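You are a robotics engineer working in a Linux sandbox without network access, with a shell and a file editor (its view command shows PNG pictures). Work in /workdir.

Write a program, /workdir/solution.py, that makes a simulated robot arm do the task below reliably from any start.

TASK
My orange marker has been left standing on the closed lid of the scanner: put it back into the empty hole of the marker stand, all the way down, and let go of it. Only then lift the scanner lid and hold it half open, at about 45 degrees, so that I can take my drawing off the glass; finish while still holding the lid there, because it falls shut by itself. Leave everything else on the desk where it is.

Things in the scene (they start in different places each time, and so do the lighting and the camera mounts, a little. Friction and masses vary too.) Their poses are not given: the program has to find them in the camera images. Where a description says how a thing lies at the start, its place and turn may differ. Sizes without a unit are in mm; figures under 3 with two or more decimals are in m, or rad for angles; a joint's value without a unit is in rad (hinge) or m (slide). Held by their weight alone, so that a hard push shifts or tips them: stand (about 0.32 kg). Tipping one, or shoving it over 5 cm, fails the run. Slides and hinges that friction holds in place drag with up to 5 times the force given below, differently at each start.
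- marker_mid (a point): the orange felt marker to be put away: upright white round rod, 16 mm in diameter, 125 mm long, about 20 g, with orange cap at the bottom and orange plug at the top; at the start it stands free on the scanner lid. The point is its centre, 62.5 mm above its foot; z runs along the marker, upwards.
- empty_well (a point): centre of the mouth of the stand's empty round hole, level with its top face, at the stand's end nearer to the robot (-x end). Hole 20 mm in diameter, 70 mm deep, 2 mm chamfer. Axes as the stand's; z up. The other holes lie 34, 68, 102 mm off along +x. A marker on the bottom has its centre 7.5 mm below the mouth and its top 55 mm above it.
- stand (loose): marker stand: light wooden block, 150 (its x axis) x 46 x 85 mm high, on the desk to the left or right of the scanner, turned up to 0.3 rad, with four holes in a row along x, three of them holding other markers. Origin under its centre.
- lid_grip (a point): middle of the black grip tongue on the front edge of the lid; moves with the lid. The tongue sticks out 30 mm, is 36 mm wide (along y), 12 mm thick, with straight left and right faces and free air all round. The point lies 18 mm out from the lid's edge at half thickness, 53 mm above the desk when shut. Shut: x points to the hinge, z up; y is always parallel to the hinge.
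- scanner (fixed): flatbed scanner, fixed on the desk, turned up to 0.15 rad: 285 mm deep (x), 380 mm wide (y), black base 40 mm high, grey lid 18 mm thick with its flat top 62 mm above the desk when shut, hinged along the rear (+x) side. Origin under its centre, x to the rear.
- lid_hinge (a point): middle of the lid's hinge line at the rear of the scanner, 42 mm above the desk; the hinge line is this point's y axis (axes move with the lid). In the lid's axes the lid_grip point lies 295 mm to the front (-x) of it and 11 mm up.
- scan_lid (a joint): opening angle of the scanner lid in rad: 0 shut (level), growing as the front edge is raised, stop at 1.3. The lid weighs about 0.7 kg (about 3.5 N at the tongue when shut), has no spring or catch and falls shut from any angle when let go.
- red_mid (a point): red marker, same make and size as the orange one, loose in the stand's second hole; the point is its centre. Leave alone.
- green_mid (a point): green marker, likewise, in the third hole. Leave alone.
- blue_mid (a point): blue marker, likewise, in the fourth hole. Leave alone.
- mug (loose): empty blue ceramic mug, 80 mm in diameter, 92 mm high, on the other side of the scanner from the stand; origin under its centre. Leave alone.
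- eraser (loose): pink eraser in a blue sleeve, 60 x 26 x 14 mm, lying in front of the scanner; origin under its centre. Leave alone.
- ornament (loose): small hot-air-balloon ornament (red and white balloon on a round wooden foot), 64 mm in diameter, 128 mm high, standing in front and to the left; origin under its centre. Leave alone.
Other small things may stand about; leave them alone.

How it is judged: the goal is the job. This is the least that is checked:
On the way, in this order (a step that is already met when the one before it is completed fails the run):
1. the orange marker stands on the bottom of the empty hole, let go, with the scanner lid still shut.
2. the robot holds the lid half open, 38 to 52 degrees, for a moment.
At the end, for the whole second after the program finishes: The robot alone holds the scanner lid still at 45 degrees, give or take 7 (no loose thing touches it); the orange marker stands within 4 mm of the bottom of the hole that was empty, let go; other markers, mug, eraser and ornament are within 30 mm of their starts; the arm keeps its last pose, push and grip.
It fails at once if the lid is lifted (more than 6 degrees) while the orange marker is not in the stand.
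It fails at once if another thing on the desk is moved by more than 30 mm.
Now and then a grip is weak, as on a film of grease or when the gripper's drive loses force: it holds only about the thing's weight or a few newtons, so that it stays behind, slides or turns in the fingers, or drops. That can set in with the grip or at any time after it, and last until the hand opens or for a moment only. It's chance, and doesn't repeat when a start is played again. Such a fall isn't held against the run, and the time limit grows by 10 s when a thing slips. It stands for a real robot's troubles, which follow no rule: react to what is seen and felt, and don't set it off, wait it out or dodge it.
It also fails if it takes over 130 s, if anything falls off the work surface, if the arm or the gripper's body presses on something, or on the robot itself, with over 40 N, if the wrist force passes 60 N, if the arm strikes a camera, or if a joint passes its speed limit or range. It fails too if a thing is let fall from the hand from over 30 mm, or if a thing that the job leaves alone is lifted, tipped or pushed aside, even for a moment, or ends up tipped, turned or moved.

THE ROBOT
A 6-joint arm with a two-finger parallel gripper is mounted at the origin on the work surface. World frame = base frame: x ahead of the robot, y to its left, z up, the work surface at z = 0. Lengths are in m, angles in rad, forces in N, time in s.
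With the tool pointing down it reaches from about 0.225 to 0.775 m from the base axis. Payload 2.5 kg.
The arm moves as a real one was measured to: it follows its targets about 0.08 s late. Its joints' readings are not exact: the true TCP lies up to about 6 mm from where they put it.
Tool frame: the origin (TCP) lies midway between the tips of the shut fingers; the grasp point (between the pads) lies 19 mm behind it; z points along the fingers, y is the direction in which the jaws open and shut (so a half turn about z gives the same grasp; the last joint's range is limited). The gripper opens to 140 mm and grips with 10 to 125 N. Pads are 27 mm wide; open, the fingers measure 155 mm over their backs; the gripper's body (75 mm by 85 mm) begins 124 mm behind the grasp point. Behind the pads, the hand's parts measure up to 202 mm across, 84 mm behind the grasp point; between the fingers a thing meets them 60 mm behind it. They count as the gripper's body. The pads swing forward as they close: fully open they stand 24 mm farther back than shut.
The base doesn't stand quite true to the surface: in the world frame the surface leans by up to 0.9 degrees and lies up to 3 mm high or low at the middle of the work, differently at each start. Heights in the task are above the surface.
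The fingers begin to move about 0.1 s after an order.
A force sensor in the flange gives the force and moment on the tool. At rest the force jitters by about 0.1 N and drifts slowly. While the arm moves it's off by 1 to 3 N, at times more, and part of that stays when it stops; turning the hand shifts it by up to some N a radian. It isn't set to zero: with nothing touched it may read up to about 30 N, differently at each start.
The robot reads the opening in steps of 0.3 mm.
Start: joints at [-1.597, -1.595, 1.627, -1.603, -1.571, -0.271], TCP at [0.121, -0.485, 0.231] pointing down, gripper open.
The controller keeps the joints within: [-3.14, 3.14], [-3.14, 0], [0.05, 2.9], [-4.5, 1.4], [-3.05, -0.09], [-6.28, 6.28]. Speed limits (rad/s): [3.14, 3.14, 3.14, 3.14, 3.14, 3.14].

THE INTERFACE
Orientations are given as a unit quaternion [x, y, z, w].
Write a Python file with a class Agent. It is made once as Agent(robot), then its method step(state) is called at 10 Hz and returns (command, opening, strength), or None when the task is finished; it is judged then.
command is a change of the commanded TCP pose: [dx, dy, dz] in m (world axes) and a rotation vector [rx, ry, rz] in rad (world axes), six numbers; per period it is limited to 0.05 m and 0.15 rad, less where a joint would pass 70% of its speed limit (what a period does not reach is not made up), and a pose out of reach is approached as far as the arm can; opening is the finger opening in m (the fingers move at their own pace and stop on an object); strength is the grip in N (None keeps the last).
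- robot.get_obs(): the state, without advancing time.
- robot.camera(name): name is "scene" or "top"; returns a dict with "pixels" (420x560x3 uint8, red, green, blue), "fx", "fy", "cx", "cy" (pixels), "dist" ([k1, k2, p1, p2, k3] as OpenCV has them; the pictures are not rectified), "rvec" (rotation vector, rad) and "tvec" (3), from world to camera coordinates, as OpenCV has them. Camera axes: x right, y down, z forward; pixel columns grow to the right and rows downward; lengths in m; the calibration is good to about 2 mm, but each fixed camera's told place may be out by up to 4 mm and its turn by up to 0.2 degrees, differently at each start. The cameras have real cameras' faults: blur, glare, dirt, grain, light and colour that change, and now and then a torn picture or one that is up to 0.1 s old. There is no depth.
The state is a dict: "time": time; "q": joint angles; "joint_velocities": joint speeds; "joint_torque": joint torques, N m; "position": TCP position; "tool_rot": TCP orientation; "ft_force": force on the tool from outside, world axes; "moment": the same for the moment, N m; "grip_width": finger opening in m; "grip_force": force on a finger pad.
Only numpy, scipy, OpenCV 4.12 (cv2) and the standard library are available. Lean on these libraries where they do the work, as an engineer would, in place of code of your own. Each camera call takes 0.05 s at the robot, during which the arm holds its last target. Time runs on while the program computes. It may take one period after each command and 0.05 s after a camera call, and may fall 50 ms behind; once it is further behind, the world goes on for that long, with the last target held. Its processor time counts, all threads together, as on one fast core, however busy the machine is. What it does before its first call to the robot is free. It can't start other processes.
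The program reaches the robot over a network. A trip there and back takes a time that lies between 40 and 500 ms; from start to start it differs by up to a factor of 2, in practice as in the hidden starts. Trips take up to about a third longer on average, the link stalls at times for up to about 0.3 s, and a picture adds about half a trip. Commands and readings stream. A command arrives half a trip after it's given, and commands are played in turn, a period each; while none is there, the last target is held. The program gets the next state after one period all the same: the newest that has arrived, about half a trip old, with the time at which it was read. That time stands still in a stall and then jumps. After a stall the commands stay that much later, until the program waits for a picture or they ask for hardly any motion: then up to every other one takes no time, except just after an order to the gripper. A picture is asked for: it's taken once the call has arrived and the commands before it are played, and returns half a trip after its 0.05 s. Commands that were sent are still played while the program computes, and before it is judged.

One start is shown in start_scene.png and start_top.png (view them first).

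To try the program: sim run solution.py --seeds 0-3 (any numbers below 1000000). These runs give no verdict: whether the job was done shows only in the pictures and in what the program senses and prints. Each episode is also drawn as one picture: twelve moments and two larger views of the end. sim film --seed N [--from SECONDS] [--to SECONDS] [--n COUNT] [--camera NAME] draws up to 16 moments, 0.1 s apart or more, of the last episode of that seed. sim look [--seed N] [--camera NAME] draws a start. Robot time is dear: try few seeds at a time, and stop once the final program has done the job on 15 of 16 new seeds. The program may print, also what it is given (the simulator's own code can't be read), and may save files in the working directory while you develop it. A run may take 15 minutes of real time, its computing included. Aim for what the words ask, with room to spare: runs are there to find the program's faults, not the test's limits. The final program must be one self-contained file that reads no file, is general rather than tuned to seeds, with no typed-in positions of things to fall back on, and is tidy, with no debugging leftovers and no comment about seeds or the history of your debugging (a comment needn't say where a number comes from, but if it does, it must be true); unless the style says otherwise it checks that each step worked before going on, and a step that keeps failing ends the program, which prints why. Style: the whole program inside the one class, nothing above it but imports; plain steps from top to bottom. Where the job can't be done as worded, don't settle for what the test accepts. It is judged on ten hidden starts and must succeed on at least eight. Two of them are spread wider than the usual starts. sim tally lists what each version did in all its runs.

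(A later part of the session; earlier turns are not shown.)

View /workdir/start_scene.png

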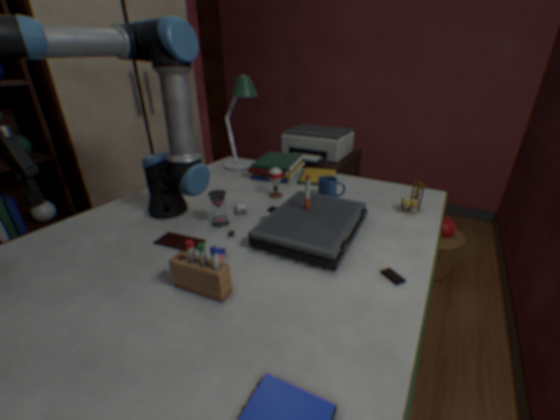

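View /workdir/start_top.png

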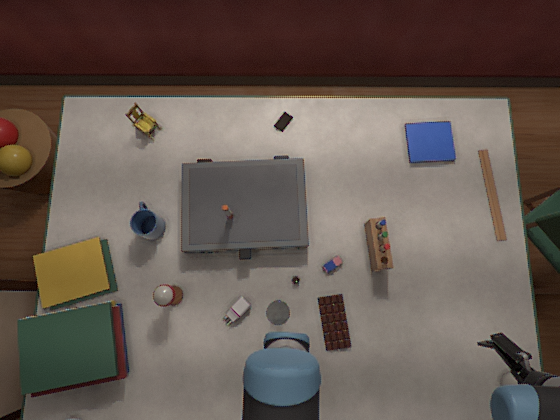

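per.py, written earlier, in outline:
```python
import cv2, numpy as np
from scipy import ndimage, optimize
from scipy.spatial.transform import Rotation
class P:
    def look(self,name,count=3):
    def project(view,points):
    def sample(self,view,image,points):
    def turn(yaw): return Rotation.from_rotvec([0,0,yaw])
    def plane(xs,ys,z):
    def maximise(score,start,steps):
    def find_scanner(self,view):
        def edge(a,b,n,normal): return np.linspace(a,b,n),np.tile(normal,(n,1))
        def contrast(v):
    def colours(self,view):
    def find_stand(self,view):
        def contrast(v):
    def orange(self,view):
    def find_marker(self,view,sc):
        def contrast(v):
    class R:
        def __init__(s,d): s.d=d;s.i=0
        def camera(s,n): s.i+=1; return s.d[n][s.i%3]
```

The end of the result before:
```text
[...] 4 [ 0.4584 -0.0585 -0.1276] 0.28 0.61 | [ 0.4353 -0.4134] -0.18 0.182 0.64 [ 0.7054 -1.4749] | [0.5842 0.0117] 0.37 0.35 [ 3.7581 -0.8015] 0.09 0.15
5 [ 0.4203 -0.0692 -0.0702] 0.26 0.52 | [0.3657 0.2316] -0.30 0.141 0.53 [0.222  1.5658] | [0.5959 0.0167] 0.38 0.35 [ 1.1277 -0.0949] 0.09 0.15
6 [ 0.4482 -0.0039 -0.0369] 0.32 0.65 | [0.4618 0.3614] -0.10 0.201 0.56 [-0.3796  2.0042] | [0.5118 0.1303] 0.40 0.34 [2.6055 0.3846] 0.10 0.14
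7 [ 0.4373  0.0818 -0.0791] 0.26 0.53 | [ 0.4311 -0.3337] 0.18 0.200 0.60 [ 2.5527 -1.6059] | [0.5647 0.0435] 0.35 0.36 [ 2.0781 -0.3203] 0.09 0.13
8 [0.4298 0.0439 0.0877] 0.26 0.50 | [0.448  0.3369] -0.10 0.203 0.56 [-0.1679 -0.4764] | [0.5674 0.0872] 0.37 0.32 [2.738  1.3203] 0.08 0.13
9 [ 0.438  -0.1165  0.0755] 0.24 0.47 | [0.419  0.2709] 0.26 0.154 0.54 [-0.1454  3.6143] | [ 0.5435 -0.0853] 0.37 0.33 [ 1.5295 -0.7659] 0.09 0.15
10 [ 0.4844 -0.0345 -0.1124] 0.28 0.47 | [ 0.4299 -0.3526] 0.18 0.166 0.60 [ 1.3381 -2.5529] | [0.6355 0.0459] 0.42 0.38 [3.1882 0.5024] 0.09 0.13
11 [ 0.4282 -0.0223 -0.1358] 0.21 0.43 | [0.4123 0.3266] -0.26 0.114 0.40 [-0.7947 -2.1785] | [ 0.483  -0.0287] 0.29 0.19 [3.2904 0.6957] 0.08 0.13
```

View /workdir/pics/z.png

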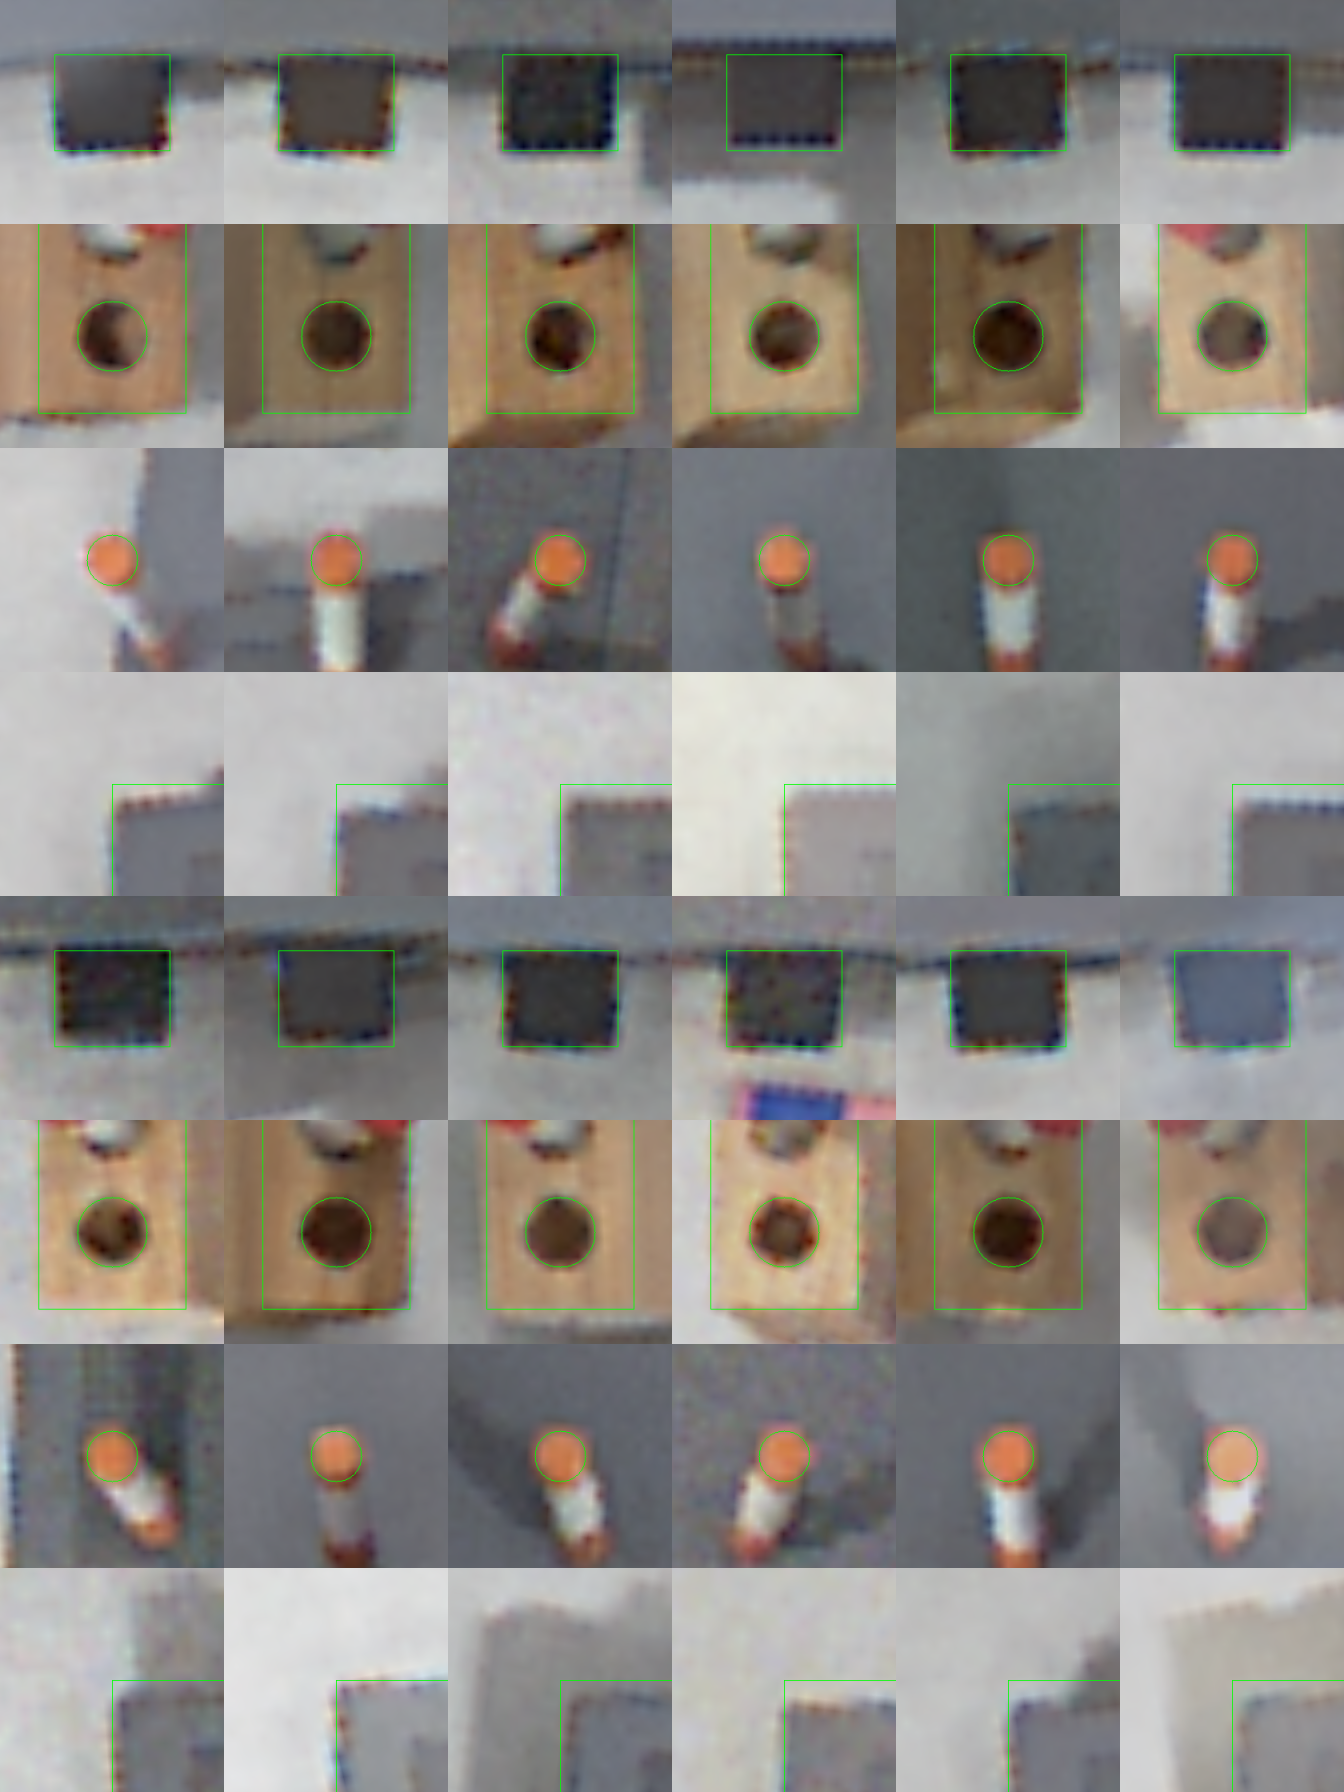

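```bash
cd /workdir; sed -i 's/REAR=.298/REAR=.292/' per.py; python3 per.py | cut -c1-45; sed '/^if __name__/,$d' per.py > exp1.py; cat >> exp1.py <<'E'
import pickle
class Agent(P):
    DOWN=Rotation.from_quat([1,0,0,0])
    def __init__(s,robot):
        s.robot=robot; s.gen=s.run(); s.log=[]; s.views=[]; s.opening=.14; s.strength=20; s.tag=''
        s.pos=None
    def step(s,st):
        s.st=st
        if s.pos is None: s.pos=np.array(st['position']); s.rot=Rotation.from_quat(st['tool_rot'])
        s.log.append((s.tag,st,s.pos.copy()))
        r=next(s.gen,None)
        if r is None: pickle.dump((s.log,s.views,s.info),open('data/e%05d.pkl'%(abs(s.views[0][2]['tvec'][2]*1e7)%1e5),'wb'))
        return r
    def send(s,p,r):
        c=np.r_[p-s.pos,(r*s.rot.inv()).as_rotvec()]; s.pos,s.rot=np.array(p),r
        yield c,s.opening,s.strength
    def wait(s,n):
        for _ in range(n): yield from s.send(s.pos,s.rot)
    def move(s,p,r=None,v=.25,w=.8,settle=True):
        r=s.rot if r is None else r
        p0,r0=s.pos,s.rot; d=(r*r0.inv()).as_rotvec()
        n=int(np.ceil(10*1.5*max(np.linalg.norm(p-p0)/v,np.linalg.norm(d)/w)))+2
        for k in range(1,n+1):
            u=k/n;u=u*u*(3-2*u)
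            yield from s.send(p0+u*(p-p0),Rotation.from_rotvec(u*d)*r0)
        if settle:
            for k in range(15):
                yield from s.wait(1)
                if np.linalg.norm(s.st['position']-s.pos)<.001 and np.abs(s.st['joint_velocities']).max()<.01: break
    def snap(s,tag):
        s.views.append((tag,s.st,s.look('top'),s.look('scene')))
    def run(s):
        U=np.array([0,0,1.])
        s.snap('start'); v=s.views[0][2]
        sc=s.find_scanner(v)[0]; h,yaw=s.find_stand(v)[:2]; m=s.find_marker(v,sc)[0]
        s.info=(sc,h,yaw,m)
        R=s.turn(yaw)*s.DOWN
        s.opening=.07; s.tag='go'
        yield from s.move(np.r_[m,.24],R)
        yield from s.move(np.r_[m,.147],v=.12)
        s.snap('around')
        s.tag='close';s.opening=0
        yield from s.wait(20)
        s.tag='lift'
        yield from s.move(np.r_[m,.26],v=.12)
        s.snap('lifted')
        foot=np.r_[h,.16]+s.turn(yaw).apply([-.06,0,0])
        yield from s.move(foot+U*.085); s.snap('v0')
        away=foot-v['eye'];away[2]=0;away/=np.linalg.norm(away)
        for a in (.25,.45):
            T=Rotation.from_rotvec(np.cross(U,away)*a)
            yield from s.move(foot+T.apply(U*.085),T*R); s.snap('v%.2f'%a)
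        yield from s.move(np.r_[h,.16+.085],R)
        yield from s.move(np.r_[h,.095+.085]); s.snap('hover')
        s.tag='insert'
        yield from s.wait(5); f0=s.st['ft_force']
        for k in range(90):
            yield from s.send(s.pos-U*.001,R)
            if s.st['ft_force'][2]-f0[2]>6: break
        yield from s.wait(10)
        if s.pos[2]>.13: return
        s.tag='release';s.opening=.04
        yield from s.wait(12)
        yield from s.move(np.r_[h,.24],v=.12)
        s.tag='tolid';s.opening=.075
        t=s.turn(sc[2]);R=t*s.DOWN
        g=np.r_[sc[:2],.053]
        p=g+t.apply([-.008,0,-.016])
        yield from s.move(p+U*.2,R)
        yield from s.move(p,v=.12); s.snap('tongue')
        s.tag='close2';s.opening=0
        yield from s.wait(25)
        s.tag='lid'
        hinge=g+t.apply([.295,0,-.011])
        for a in np.linspace(0,np.pi/4,70):
            T=Rotation.from_rotvec(t.apply([0,a,0]))
            yield from s.send(hinge+T.apply(p-hinge),T*R)
        yield from s.wait(10); s.snap('end')
E
sim run exp1.py --seeds 0; sim run exp1.py --seeds 6; ls data pics
```

```text
0 [ 0.439   0.0185 -0.149 ] 0.30 0.45 | [ 0.4
1 [ 0.4611 -0.0148  0.1322] 0.33 0.54 | [ 0.4
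2 [ 0.4584  0.023  -0.12  ] 0.39 0.64 | [ 0.4
3 [0.4278 0.0239 0.0212] 0.21 0.38 | [ 0.444 
4 [ 0.4587 -0.0587 -0.1277] 0.31 0.62 | [ 0.4
5 [ 0.4204 -0.0692 -0.0707] 0.29 0.54 | [0.36
6 [ 0.4508 -0.0039 -0.0379] 0.35 0.65 | [0.46
7 [ 0.4412  0.0817 -0.0795] 0.28 0.51 | [ 0.4
8 [0.4309 0.0444 0.0858] 0.26 0.48 | [0.448  
9 [ 0.4387 -0.1168  0.0812] 0.27 0.47 | [0.41
10 [ 0.4848 -0.0346 -0.112 ] 0.29 0.46 | [ 0.
11 [ 0.4294 -0.0228 -0.135 ] 0.22 0.41 | [0.4
seed 0: ran (41.75 s, 0.23 s of it while the program computed)
  peaks (forces smoothed over 0.04 s; joint_speed as a share of its limit): {'wrist_N': 39.69, 'joint_speed': 0.21}
seed 0 drawn, picture: /workdir/pics/film_17_0.png
1 run
seed 6: ran (38.67 s, 0.26 s of it while the program computed)
  peaks (forces smoothed over 0.04 s; joint_speed as a share of its limit): {'wrist_N': 28.17, 'joint_speed': 0.22}
seed 6 drawn, picture: /workdir/pics/film_18_6.png
1 run
data:
e08408.pkl
e63448.pkl
seed0.pkl
seed1.pkl
seed10.pkl
seed11.pkl
seed2.pkl
seed3.pkl
seed4.pkl
seed5.pkl
seed6.pkl
seed7.pkl
seed8.pkl
seed9.pkl

pics:
film_17_0.png
film_18_6.png
look_1.png
t_scene0.png
t_scene1.png
t_top0.png
t_top1.png
z.png
```

View /workdir/pics/film_17_0.png

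```bash
cd /workdir; cat > an.py <<'E'
import pickle,sys,numpy as np,cv2
from per import P
np.set_printoptions(precision=1,suppress=True,linewidth=200)
rows=[]
for f in sys.argv[1:]:
    log,views,info=pickle.load(open(f,'rb'))
    last=None
    for k,(tag,st,pos) in enumerate(log):
        if tag!=last: f0=st['ft_force'];m0=st['moment'];print('--',tag,st['q'].round(2).tolist());n=0
        last=tag;n+=1
        if tag in('close','close2','release') and n%2 or tag in('insert','lid') and (n%3==0 or log[min(k+14,len(log)-1)][0]!=tag and tag=='insert') or n%8==0: print('%.2f'%st['time'],pos*1e3,(st['position']-pos)*1e3,st['ft_force']-f0,(st['moment']-m0)*100,'%.1f %.1f'%(st['grip_width']*1e3,st['grip_force']))
    for c in (2,3):
        T=[]
        for v in views[1:]:
            u=P.project(v[c],v[1]['position']-[0,0,.03]).astype(int)
            im=np.pad(np.clip(v[c]['rgb'][...,::-1]*200,0,255).astype(np.uint8),((60,60),(60,60),(0,0)))
            T.append(cv2.resize(im[u[1]+10:u[1]+110,u[0]+20:u[0]+100],None,fx=3,fy=3,interpolation=cv2.INTER_CUBIC))
        T+=[T[0]*0]*(8-len(T)); rows.append(np.hstack(T))
cv2.imwrite('pics/z.png',np.vstack(rows))
E
python3 an.py data/e63448.pkl data/e08408.pkl
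```

View /workdir/pics/z.png

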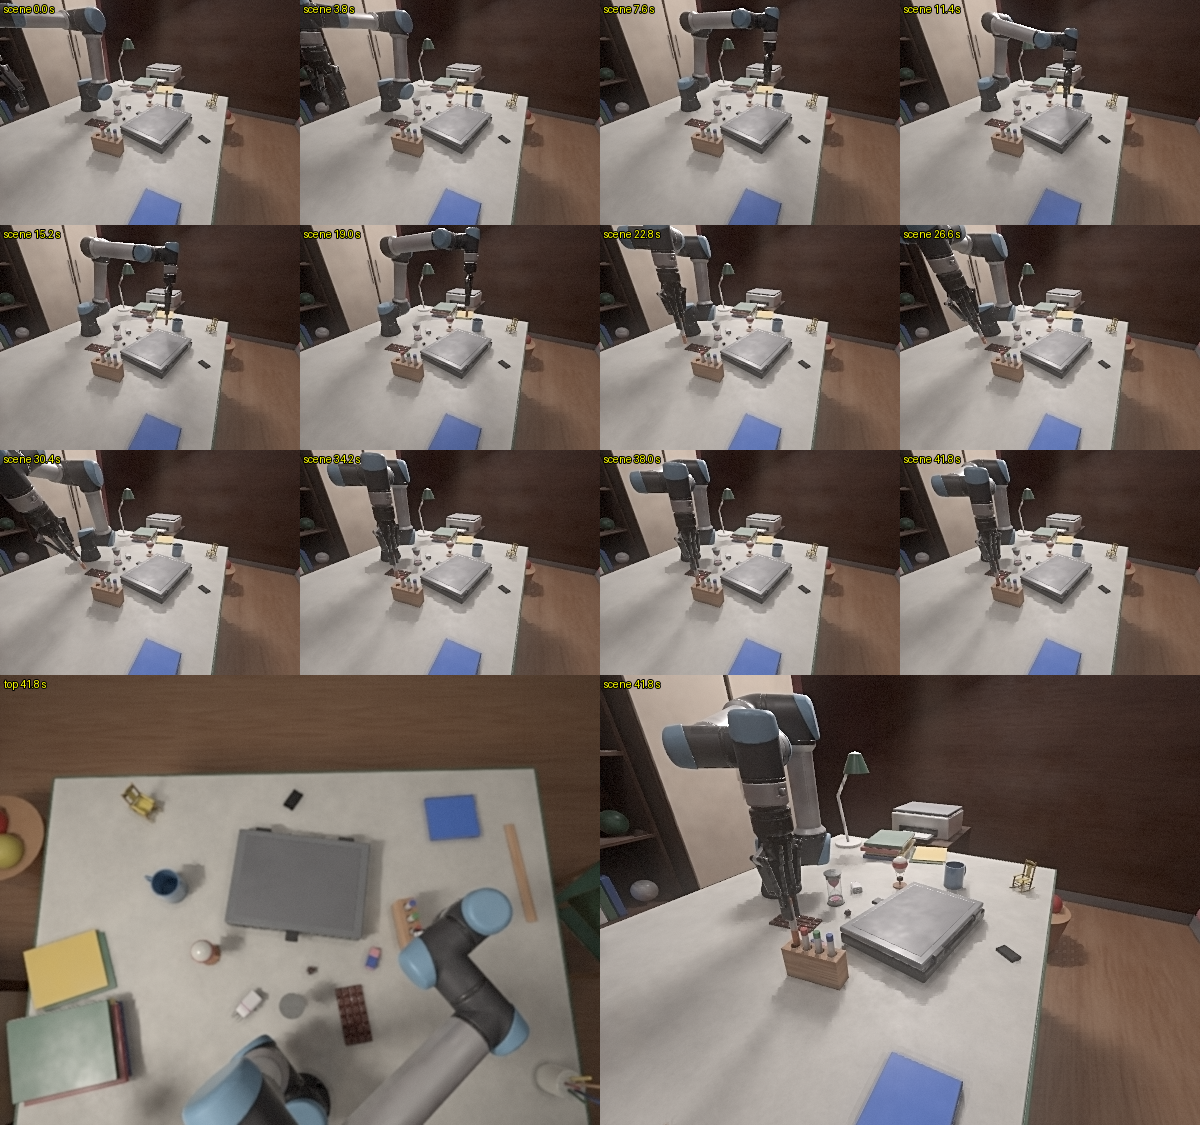

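```text
--  [-1.6, -1.59, 1.63, -1.6, -1.57, -0.27]
-- go [-1.6, -1.59, 1.63, -1.6, -1.57, -0.27]
3.29 [ 152.  -440.2  231.8] [-18.5 -27.   -0.4] [-1.2 -0.5 -0.5] [-3.8  5.4 -0.1] 70.1 0.0
4.09 [ 229.6 -326.8  233.3] [-33.9 -49.7  -0.6] [-2.2 -0.5  0.1] [-6.5  7.6 -0.9] 70.1 0.0
4.89 [ 332.  -177.3  235.3] [-40.8 -60.   -0.8] [-3.7 -0.6  0.4] [-13.2   9.3  -4.9] 70.1 0.0
5.69 [437.3 -23.7 237.4] [-39.4 -57.9  -0.7] [-5.2 -1.3  1.4] [-23.7   7.1  -9.3] 70.1 0.0
6.49 [523.2 101.7 239.1] [-29.4 -43.2  -0.5] [-8.1 -2.8 -1.3] [-30.5   2.8 -13.4] 70.1 0.0
7.28 [567.7 166.7 240. ] [-11.4 -16.7  -0.2] [-6.7 -4.  -0.4] [-34.4  -3.8 -16.3] 70.1 0.0
8.09 [569.8 169.8 234.8] [0.  0.  5.2] [-6.8 -3.6 -0.1] [-36.1  -4.3 -17.3] 70.1 0.0
8.88 [569.8 169.8 165.4] [ 0.1 -0.  29.8] [-7.4 -3.6 -0.5] [-35.4  -2.1 -16.3] 70.1 0.0
9.69 [569.8 169.8 147. ] [-0. -0. -0.] [-7.2 -4.2  0.3] [-38.3  -0.9 -16.7] 70.1 0.0
-- close [0.06, -1.34, 1.56, -1.79, -1.57, -0.08]
12.17 [569.8 169.8 147. ] [ 0. -0.  0.] [0. 0. 0.] [0. 0. 0.] 70.1 0.0
12.38 [569.8 169.8 147. ] [ 0. -0.  0.] [-0.   0.2 -0.2] [-0.5  1.2  0.1] 70.1 0.0
12.57 [569.8 169.8 147. ] [-0. -0. -0.] [0.2 0.  0.2] [-0.3 -0.1 -0.5] 30.9 0.0
12.78 [569.8 169.8 147. ] [0.1 0.1 0.1] [0.2 0.4 0.9] [10.9  2.  -0.7] 15.0 20.8
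12.88 [569.8 169.8 147. ] [0.1 0.  0.1] [0.4 0.5 1.1] [10.1  1.9 -0. ] 15.0 20.8
12.97 [569.8 169.8 147. ] [0.1 0.  0.1] [0.4 0.6 0.9] [11.1  1.7 -0.3] 15.0 20.8
13.18 [569.8 169.8 147. ] [0.1 0.  0.1] [0.4 0.5 0.9] [11.   2.3 -0.3] 15.0 20.8
13.38 [569.8 169.8 147. ] [0.  0.  0.1] [0.4 0.5 0.9] [10.7  2.2  0.1] 15.0 20.8
13.58 [569.8 169.8 147. ] [0.1 0.  0.1] [0.3 0.6 1.1] [11.2  2.7  0.2] 15.0 20.8
13.68 [569.8 169.8 147. ] [0.1 0.  0.1] [0.3 0.5 1. ] [11.3  2.4 -0.5] 15.0 20.8
13.78 [569.8 169.8 147. ] [0.1 0.  0.1] [0.2 0.4 1. ] [11.2  2.3  0.4] 15.0 20.8
13.97 [569.8 169.8 147. ] [0.1 0.  0.1] [0.1 0.4 1.1] [10.9  2.6  0.6] 15.0 20.8
-- lift [0.06, -1.34, 1.56, -1.79, -1.57, -0.08]
14.88 [569.8 169.8 198.5] [ -0.   -0.  -29.2] [ 0.5 -0.9 -2.9] [-12.   -4.   -0.8] 15.0 20.7
15.68 [569.8 169.8 258.9] [  0.1  -0.  -16.1] [ 1.1  0.2 -2. ] [-9.5 -2.6  0.6] 15.0 20.7
18.86 [565.2 159.6 259.7] [ 4.6 10.   0.3] [ 0.2  0.5 -1.9] [-8.4 -3.7 -0.1] 15.0 20.7
19.66 [517.9  55.3 256.5] [23.6 51.8  1.6] [-0.6  1.9 -1.9] [-4.1 -1.6  0.2] 15.0 20.7
20.47 [ 444.8 -106.   251.5] [29.4 64.3  2. ] [ 0.2  0.2 -1.4] [-8.4 -5.8 -1.9] 15.0 20.7
21.26 [ 377.7 -254.1  247. ] [24.  52.7  1.6] [ 1.6  0.3 -1.5] [-12.6  -1.9  -0.1] 15.0 20.7
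22.07 [ 348.2 -319.   245. ] [ 5.  11.   0.4] [ 0.8 -0.2 -0.7] [-18.4  -1.   -0.6] 15.0 20.7
25.24 [ 350.7 -331.5  243.4] [-2.2 11.6  1.5] [ 0.2  0.3 -1.2] [-1.9  1.6 -0.4] 15.0 20.7
26.04 [ 352.2 -339.7  242.4] [ 0.  -0.1 -0. ] [-0.1  0.3 -0.3] [-86.  -13.5  -3.6] 15.0 20.7
29.39 [ 355.3 -355.3  236.5] [-0.4  1.6  0.5] [-0.7 -0.5 -1.5] [-157.3  -24.4   -5. ] 15.0 20.7
32.62 [ 385.  -329.9  241.3] [-20.5 -17.7  -3.5] [-0.1 -1.  -0. ] [-130.6  -17.5   -3.9] 15.0 20.7
33.42 [ 407.7 -310.6  245. ] [-0.3 -0.1  0.1] [ 0.1  0.3 -1.1] [-6.6 -4.6 -0.9] 15.0 20.8
34.23 [ 407.7 -310.6  180. ] [ 0.  -0.  19.7] [ 0.  -0.5 -2.3] [-12.1  -0.5   0.5] 15.0 20.8
-- insert [-0.92, -1.55, 1.72, -1.73, -1.57, -1.06]
37.20 [ 407.7 -310.6  180. ] [-0. -0.  0.] [-0.1 -0.3 -0.3] [-0.2 -0.4  0.2] 15.0 20.8
37.51 [ 407.7 -310.6  179. ] [0. 0. 1.] [-0.1 -0.2 -0.3] [-0.6 -0.2  0.7] 15.0 20.8
37.72 [ 407.7 -310.6  177. ] [ 0.  -0.   2.9] [-0.1 -0.4 -0. ] [-0.9  0.3  0.6] 15.0 20.8
37.82 [ 407.7 -310.6  176. ] [ 0.  -0.   3.1] [-0.   0.1 -0.6] [0.7 0.1 0.3] 15.0 20.8
38.11 [ 407.7 -310.6  173. ] [0.  0.  3.1] [-0.  -0.5 -1. ] [-2.7 -0.4  0.2] 15.0 20.8
38.41 [ 407.7 -310.6  170. ] [ 0.  -0.   3.2] [ 0.8 -0.8 -0.7] [-1.9 -2.1 -1. ] 15.0 20.8
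38.51 [ 407.7 -310.6  169. ] [-0.  -0.   3.2] [ 0.2 -0.5 -1. ] [-1.1 -1.4  0.4] 15.0 20.8
38.71 [ 407.7 -310.6  167. ] [-0.  -0.   3.2] [ 0.4  0.2 -1.2] [-0.1 -1.2  0.1] 15.0 20.8
39.01 [ 407.7 -310.6  164. ] [-0.  -0.   3.2] [ 0.3  0.2 -0.8] [ 0.5 -0.8  0.5] 15.0 20.8
39.31 [ 407.7 -310.6  162. ] [ 0.5 -0.5  3.5] [-2.4  3.4 23.1] [158.2 107.    1.5] 15.0 23.3
39.61 [ 407.7 -310.6  162. ] [ 1.1 -1.1  2.9] [-2.4  5.  37.7] [219.3 119.4   2.2] 15.0 26.5
39.91 [ 407.7 -310.6  162. ] [ 1.1 -1.1  2.9] [-2.7  4.7 37.8] [219.6 120.1   2.7] 15.0 26.5
40.12 [ 407.7 -310.6  162. ] [ 1.1 -1.1  2.9] [-2.7  4.8 37.6] [219.9 119.6   2. ] 15.0 26.5
40.21 [ 407.7 -310.6  162. ] [ 1.1 -1.1  2.9] [-2.6  4.9 37.5] [219.6 119.4   2.7] 15.0 26.5
--  [-1.6, -1.59, 1.63, -1.6, -1.57, -0.27]
-- go [-1.6, -1.59, 1.63, -1.6, -1.57, -0.27]
3.25 [ 152.5 -435.7  231.9] [-19.2 -30.2  -0.5] [-1.  -0.3  0.3] [-7.1  3.4 -0.1] 70.1 0.0
4.06 [ 230.1 -313.5  233.7] [-33.6 -53.2  -0.7] [-2.  -0.3  0.4] [ -4.9   6.2 -11. ] 70.1 0.0
4.86 [ 329.2 -157.4  235.9] [-39.  -61.9  -0.9] [-2.  -0.1 -0.2] [ -4.6   6.3 -25. ] 70.1 0.0
5.66 [425.2  -6.  238.1] [-35.  -55.6  -0.7] [-2.1  1.   1.5] [ -5.    6.5 -30.4] 70.1 0.0
6.46 [493.5 101.6 239.6] [-21.5 -34.1  -0.4] [-3.6 -0.9 -0.6] [ -8.1   6.2 -29. ] 70.1 0.0
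7.26 [511.7 130.3 240. ] [-0.8 -1.2 -0. ] [-3.7 -0.6 -0. ] [ -8.2   6.  -27.3] 70.1 0.0
8.05 [511.7 130.3 203.4] [ 0.1  0.  26.5] [-4.2 -1.1  0.3] [-12.1  10.8 -28.4] 70.1 0.0
8.86 [511.7 130.3 147. ] [-0.   0.  11.8] [-4.3 -1.3  0.3] [-13.2   9.3 -27.6] 70.1 0.0
-- close [-0.01, -1.5, 1.75, -1.82, -1.57, 0.09]
11.70 [511.7 130.3 147. ] [ 0.  0. -0.] [0. 0. 0.] [0. 0. 0.] 70.1 0.0
11.91 [511.7 130.3 147. ] [ 0.  0. -0.] [ 0.  -0.2 -0. ] [-0.4 -0.4 -0.3] 70.1 0.0
12.10 [511.7 130.3 147. ] [0. 0. 0.] [-0.2  0.1 -0.3] [ 0.2  0.3 -1.1] 33.1 0.0
12.31 [511.7 130.3 147. ] [ 0.  0. -0.] [-0.1 -0.2 -0.1] [-0.1  0.3 -0.8] 15.0 21.7
12.41 [511.7 130.3 147. ] [ 0.  0. -0.] [-0.1 -0.2 -0.1] [-0.3  0.7 -0.4] 15.0 21.7
12.51 [511.7 130.3 147. ] [-0.  0. -0.] [-0.1 -0.1 -0.1] [-0.1  0.4 -0.5] 15.0 21.7
12.71 [511.7 130.3 147. ] [ 0.  0. -0.] [-0.  -0.2 -0.1] [-0.4  0.6  0.2] 15.0 21.7
12.91 [511.7 130.3 147. ] [-0.  0. -0.] [-0.2 -0.2 -0.4] [-0.8  0.4 -0. ] 15.0 21.7
13.11 [511.7 130.3 147. ] [-0.  0. -0.] [-0.1 -0.3 -0. ] [-0.1  0.3  0.3] 15.0 21.7
13.21 [511.7 130.3 147. ] [ 0.  0. -0.] [ 0.1 -0.4 -0.2] [-0.1 -0.2 -0.1] 15.0 21.7
13.31 [511.7 130.3 147. ] [-0.  0. -0.] [-0.1 -0.4 -0.1] [0.3 0.2 0.2] 15.0 21.7
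13.51 [511.7 130.3 147. ] [ 0. -0. -0.] [ 0.1 -0.3 -0.3] [-0.3  0.3 -0.5] 15.0 21.7
-- lift [-0.01, -1.5, 1.75, -1.82, -1.57, 0.09]
14.40 [511.7 130.3 198.5] [ -0.   -0.  -29.3] [-1.   0.8 -0.3] [ 2.9  0.7 -3.1] 15.0 21.7
15.21 [511.7 130.3 258.9] [  0.1  -0.  -15.5] [ 0.8  0.8 -0. ] [ 2.8 -0.4 -0.3] 15.0 21.7
18.38 [503.6 147.8 258.9] [  8.  -17.3   1. ] [ 0.4  1.3 -0.4] [ 1.9 -3.8 -4. ] 15.0 21.7
19.18 [438.9 287.7 250. ] [ 27.2 -58.5   3.7] [-1.6  0.7  1.3] [-0.7  0.4 -0.2] 15.0 21.7
19.98 [402.1 367.4 245. ] [ 4.  -8.6  0.5] [-0.4  2.2  0.7] [11.8  4.6 -3.7] 15.0 21.7
23.10 [405.5 383.9 242.9] [ -2.6 -12.8   1.7] [-0.2 -0.1  0.1] [ 2.4 -3.2 -3.4] 15.0 21.7
26.25 [407.2 392.  240.8] [-0.8 -4.   1.5] [ 0.3  0.4 -0. ] [ 32.3 -20.9 -11.1] 15.0 21.7
27.05 [409.6 403.6 236.5] [ 0.   0.1 -0.3] [ 0.1 -0.5 -0.2] [ 53.6 -38.6 -16.2] 15.0 21.7
30.19 [446.1 374.1 242.5] [-21.3  17.4  -3.6] [-1.1  2.2 -1.6] [ 49.2 -25.7 -17.6] 15.0 21.7
30.99 [461.8 361.4 245. ] [ 0.  -0.1  0. ] [-0.5  1.7  0.7] [ 3.1  3.8 -5.3] 15.0 21.7
31.79 [461.8 361.4 180. ] [-0.1 -0.1  6.4] [-1.2  0.7 -0.8] [ 4.   0.1 -2.2] 15.0 21.7
-- insert [0.43, -1.37, 1.52, -1.71, -1.57, 0.53]
34.62 [461.8 361.4 180. ] [ 0. -0. -0.] [ 0.  -0.1  0.1] [ 0.1 -0.3 -0.2] 15.0 21.7
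34.93 [461.8 361.4 179. ] [-0. -0.  1.] [ 0. -0.  0.] [-0.7  0.4 -0.4] 15.0 21.7
35.13 [461.8 361.4 177. ] [0.  0.  2.9] [-0.2  0.3  0.2] [-0.1  0.8 -1.2] 15.0 21.7
35.23 [461.8 361.4 176. ] [0.  0.  3.1] [ 0.5  0.1 -0.2] [ 0.3 -2.1  0.9] 15.0 21.7
35.52 [461.8 361.4 173. ] [ 0.  -0.   3.1] [ 0.6  0.5 -0.8] [ 2.  -2.7 -0.4] 15.0 21.7
35.83 [461.8 361.4 170. ] [-0.  0.  3.] [ 0.5 -0.6 -0. ] [-1.3 -2.2  2.2] 15.0 21.7
35.92 [461.8 361.4 169. ] [ 0.  -0.   3.2] [ 0.9 -0.  -0.3] [ 1.2 -2.9  0.5] 15.0 21.7
36.13 [461.8 361.4 167. ] [0.3 0.1 3.6] [-1.2 -0.3 10.3] [-36.6  52.6  -1.5] 15.0 22.7
36.43 [461.8 361.4 167. ] [1.1 0.5 2.6] [-2.1 -1.2 28.3] [-68.5 113.8   0.8] 15.0 24.5
36.73 [461.8 361.4 167. ] [1.1 0.5 2.6] [-2.4 -1.2 27.8] [-68.1 116.   -0.2] 15.0 24.4
37.02 [461.8 361.4 167. ] [1.1 0.5 2.6] [-2.4 -1.4 27.8] [-68.5 116.5   0. ] 15.0 24.4
```

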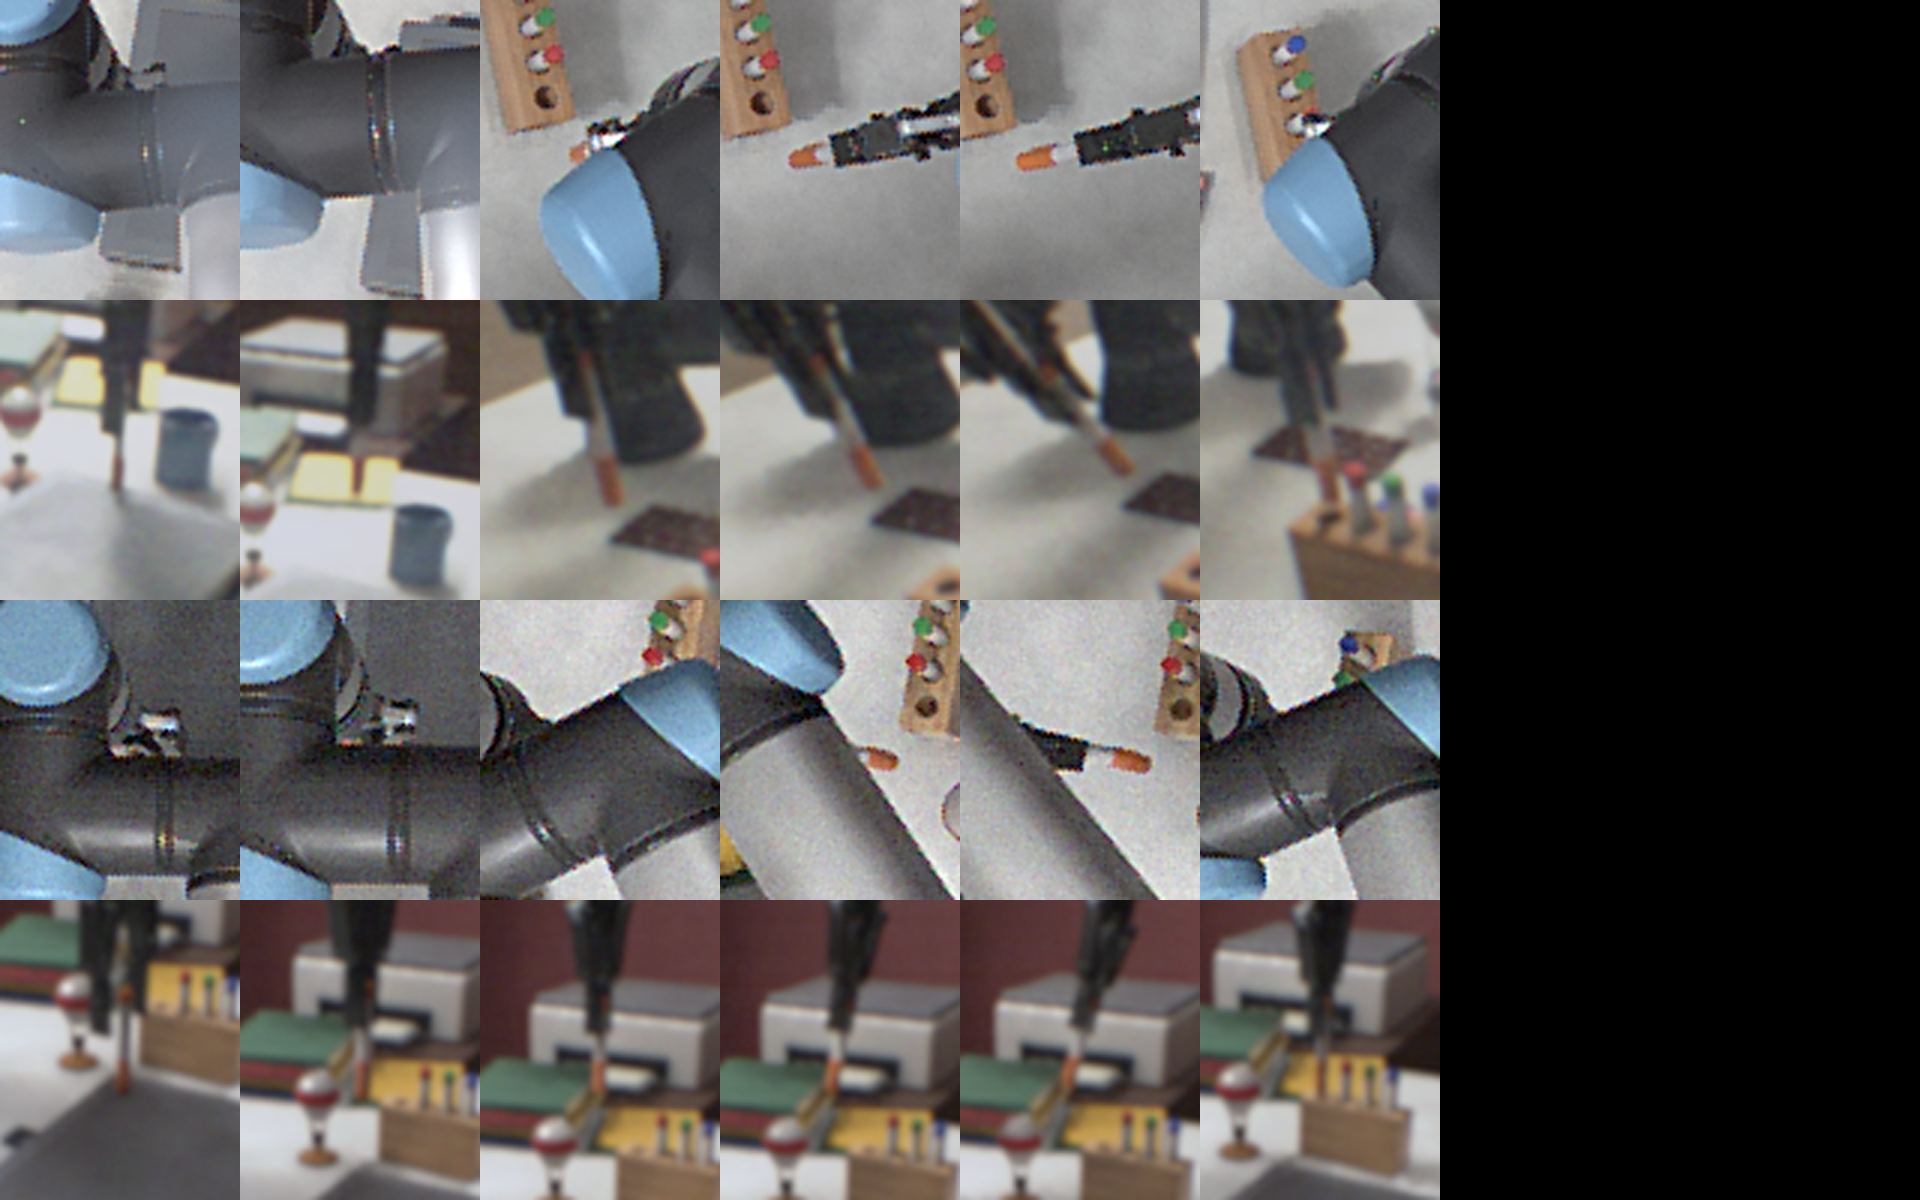

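```bash
cd /workdir; cat > fk.py <<'E'
import numpy as np
q=[-1.597296, -1.594488,  1.6272  , -1.603512, -1.5708  , -0.271284]
d=[.1625,0,0,.1333,.0997,.0996];a=[0,-.425,-.3922,0,0,0];al=[np.pi/2,0,0,np.pi/2,-np.pi/2,0]
T=np.diag([-1.,-1,1,1])
for t,D,A,l in zip(q,d,a,al):
    c,s,C,S=np.cos(t),np.sin(t),np.cos(l),np.sin(l)
    T=T@np.array([[c,-s*C,s*S,A*c],[s,c*C,-c*S,A*s],[0,S,C,D],[0,0,0,1]]);print(T[:3,3].round(4))
E
python3 fk.py
cat > cap.py <<'E'
import pickle,numpy as np,cv2
from per import P
from scipy.spatial.transform import Rotation
p=P();T=[]
for f in ('data/e63448.pkl','data/e08408.pkl'):
    log,views,info=pickle.load(open(f,'rb'))
    for i in (4,5):
        tag,st,v,_=views[i];R=Rotation.from_quat(st['tool_rot'])
        x,z=np.meshgrid(np.arange(-.04,.04,.00025),np.arange(-.06,.12,.00025))
        g=np.stack([x,0*x,z],-1)@R.as_matrix().T+st['position']
        e=R.inv().apply(v['eye']-st['position']);print(e/np.linalg.norm(e))
        im=np.clip(p.sample(v,v['rgb'],g)[...,::-1]*200,0,255).astype(np.uint8).copy()
        for zz in range(0,720,40): cv2.line(im,(0,zz),(20,zz),(0,255,0))
        cv2.circle(im,(160,240),3,(0,255,0));cv2.circle(im,(160,580),3,(0,255,0))
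        T.append(im)
cv2.imwrite('pics/z.png',np.hstack(T))
E
python3 cap.py
for i in $(seq 100 139); do sim look --seed $i --camera top >/dev/null; done; ls pics
```

View /workdir/pics/z.png

```text
[0.     0.     0.1625]
[3.000e-04 1.010e-02 5.874e-01]
[-0.0101 -0.3818  0.5746]
[ 0.1231 -0.3853  0.5746]
[ 0.1205 -0.485   0.5746]
[ 0.1205 -0.485   0.475 ]
[-0.02815867 -0.54739066 -0.83640334]
[-0.03665746 -0.71136786 -0.70186324]
[-0.06301989  0.59294349 -0.80277426]
[-0.07915749  0.74746259 -0.6595709 ]
film_17_0.png
film_18_6.png
look_1.png
look_10.png
look_11.png
look_12.png
look_13.png
look_14.png
look_15.png
look_16.png
look_17.png
look_18.png
look_19.png
look_2.png
look_20.png
look_21.png
look_22.png
look_23.png
look_24.png
look_25.png
look_26.png
look_27.png
look_28.png
look_29.png
look_3.png
look_30.png
look_31.png
look_32.png
look_33.png
look_34.png
look_35.png
look_36.png
look_37.png
look_38.png
look_39.png
look_4.png
look_40.png
look_41.png
look_5.png
look_6.png
look_7.png
look_8.png
look_9.png
t_scene0.png
t_scene1.png
t_top0.png
t_top1.png
z.png
```

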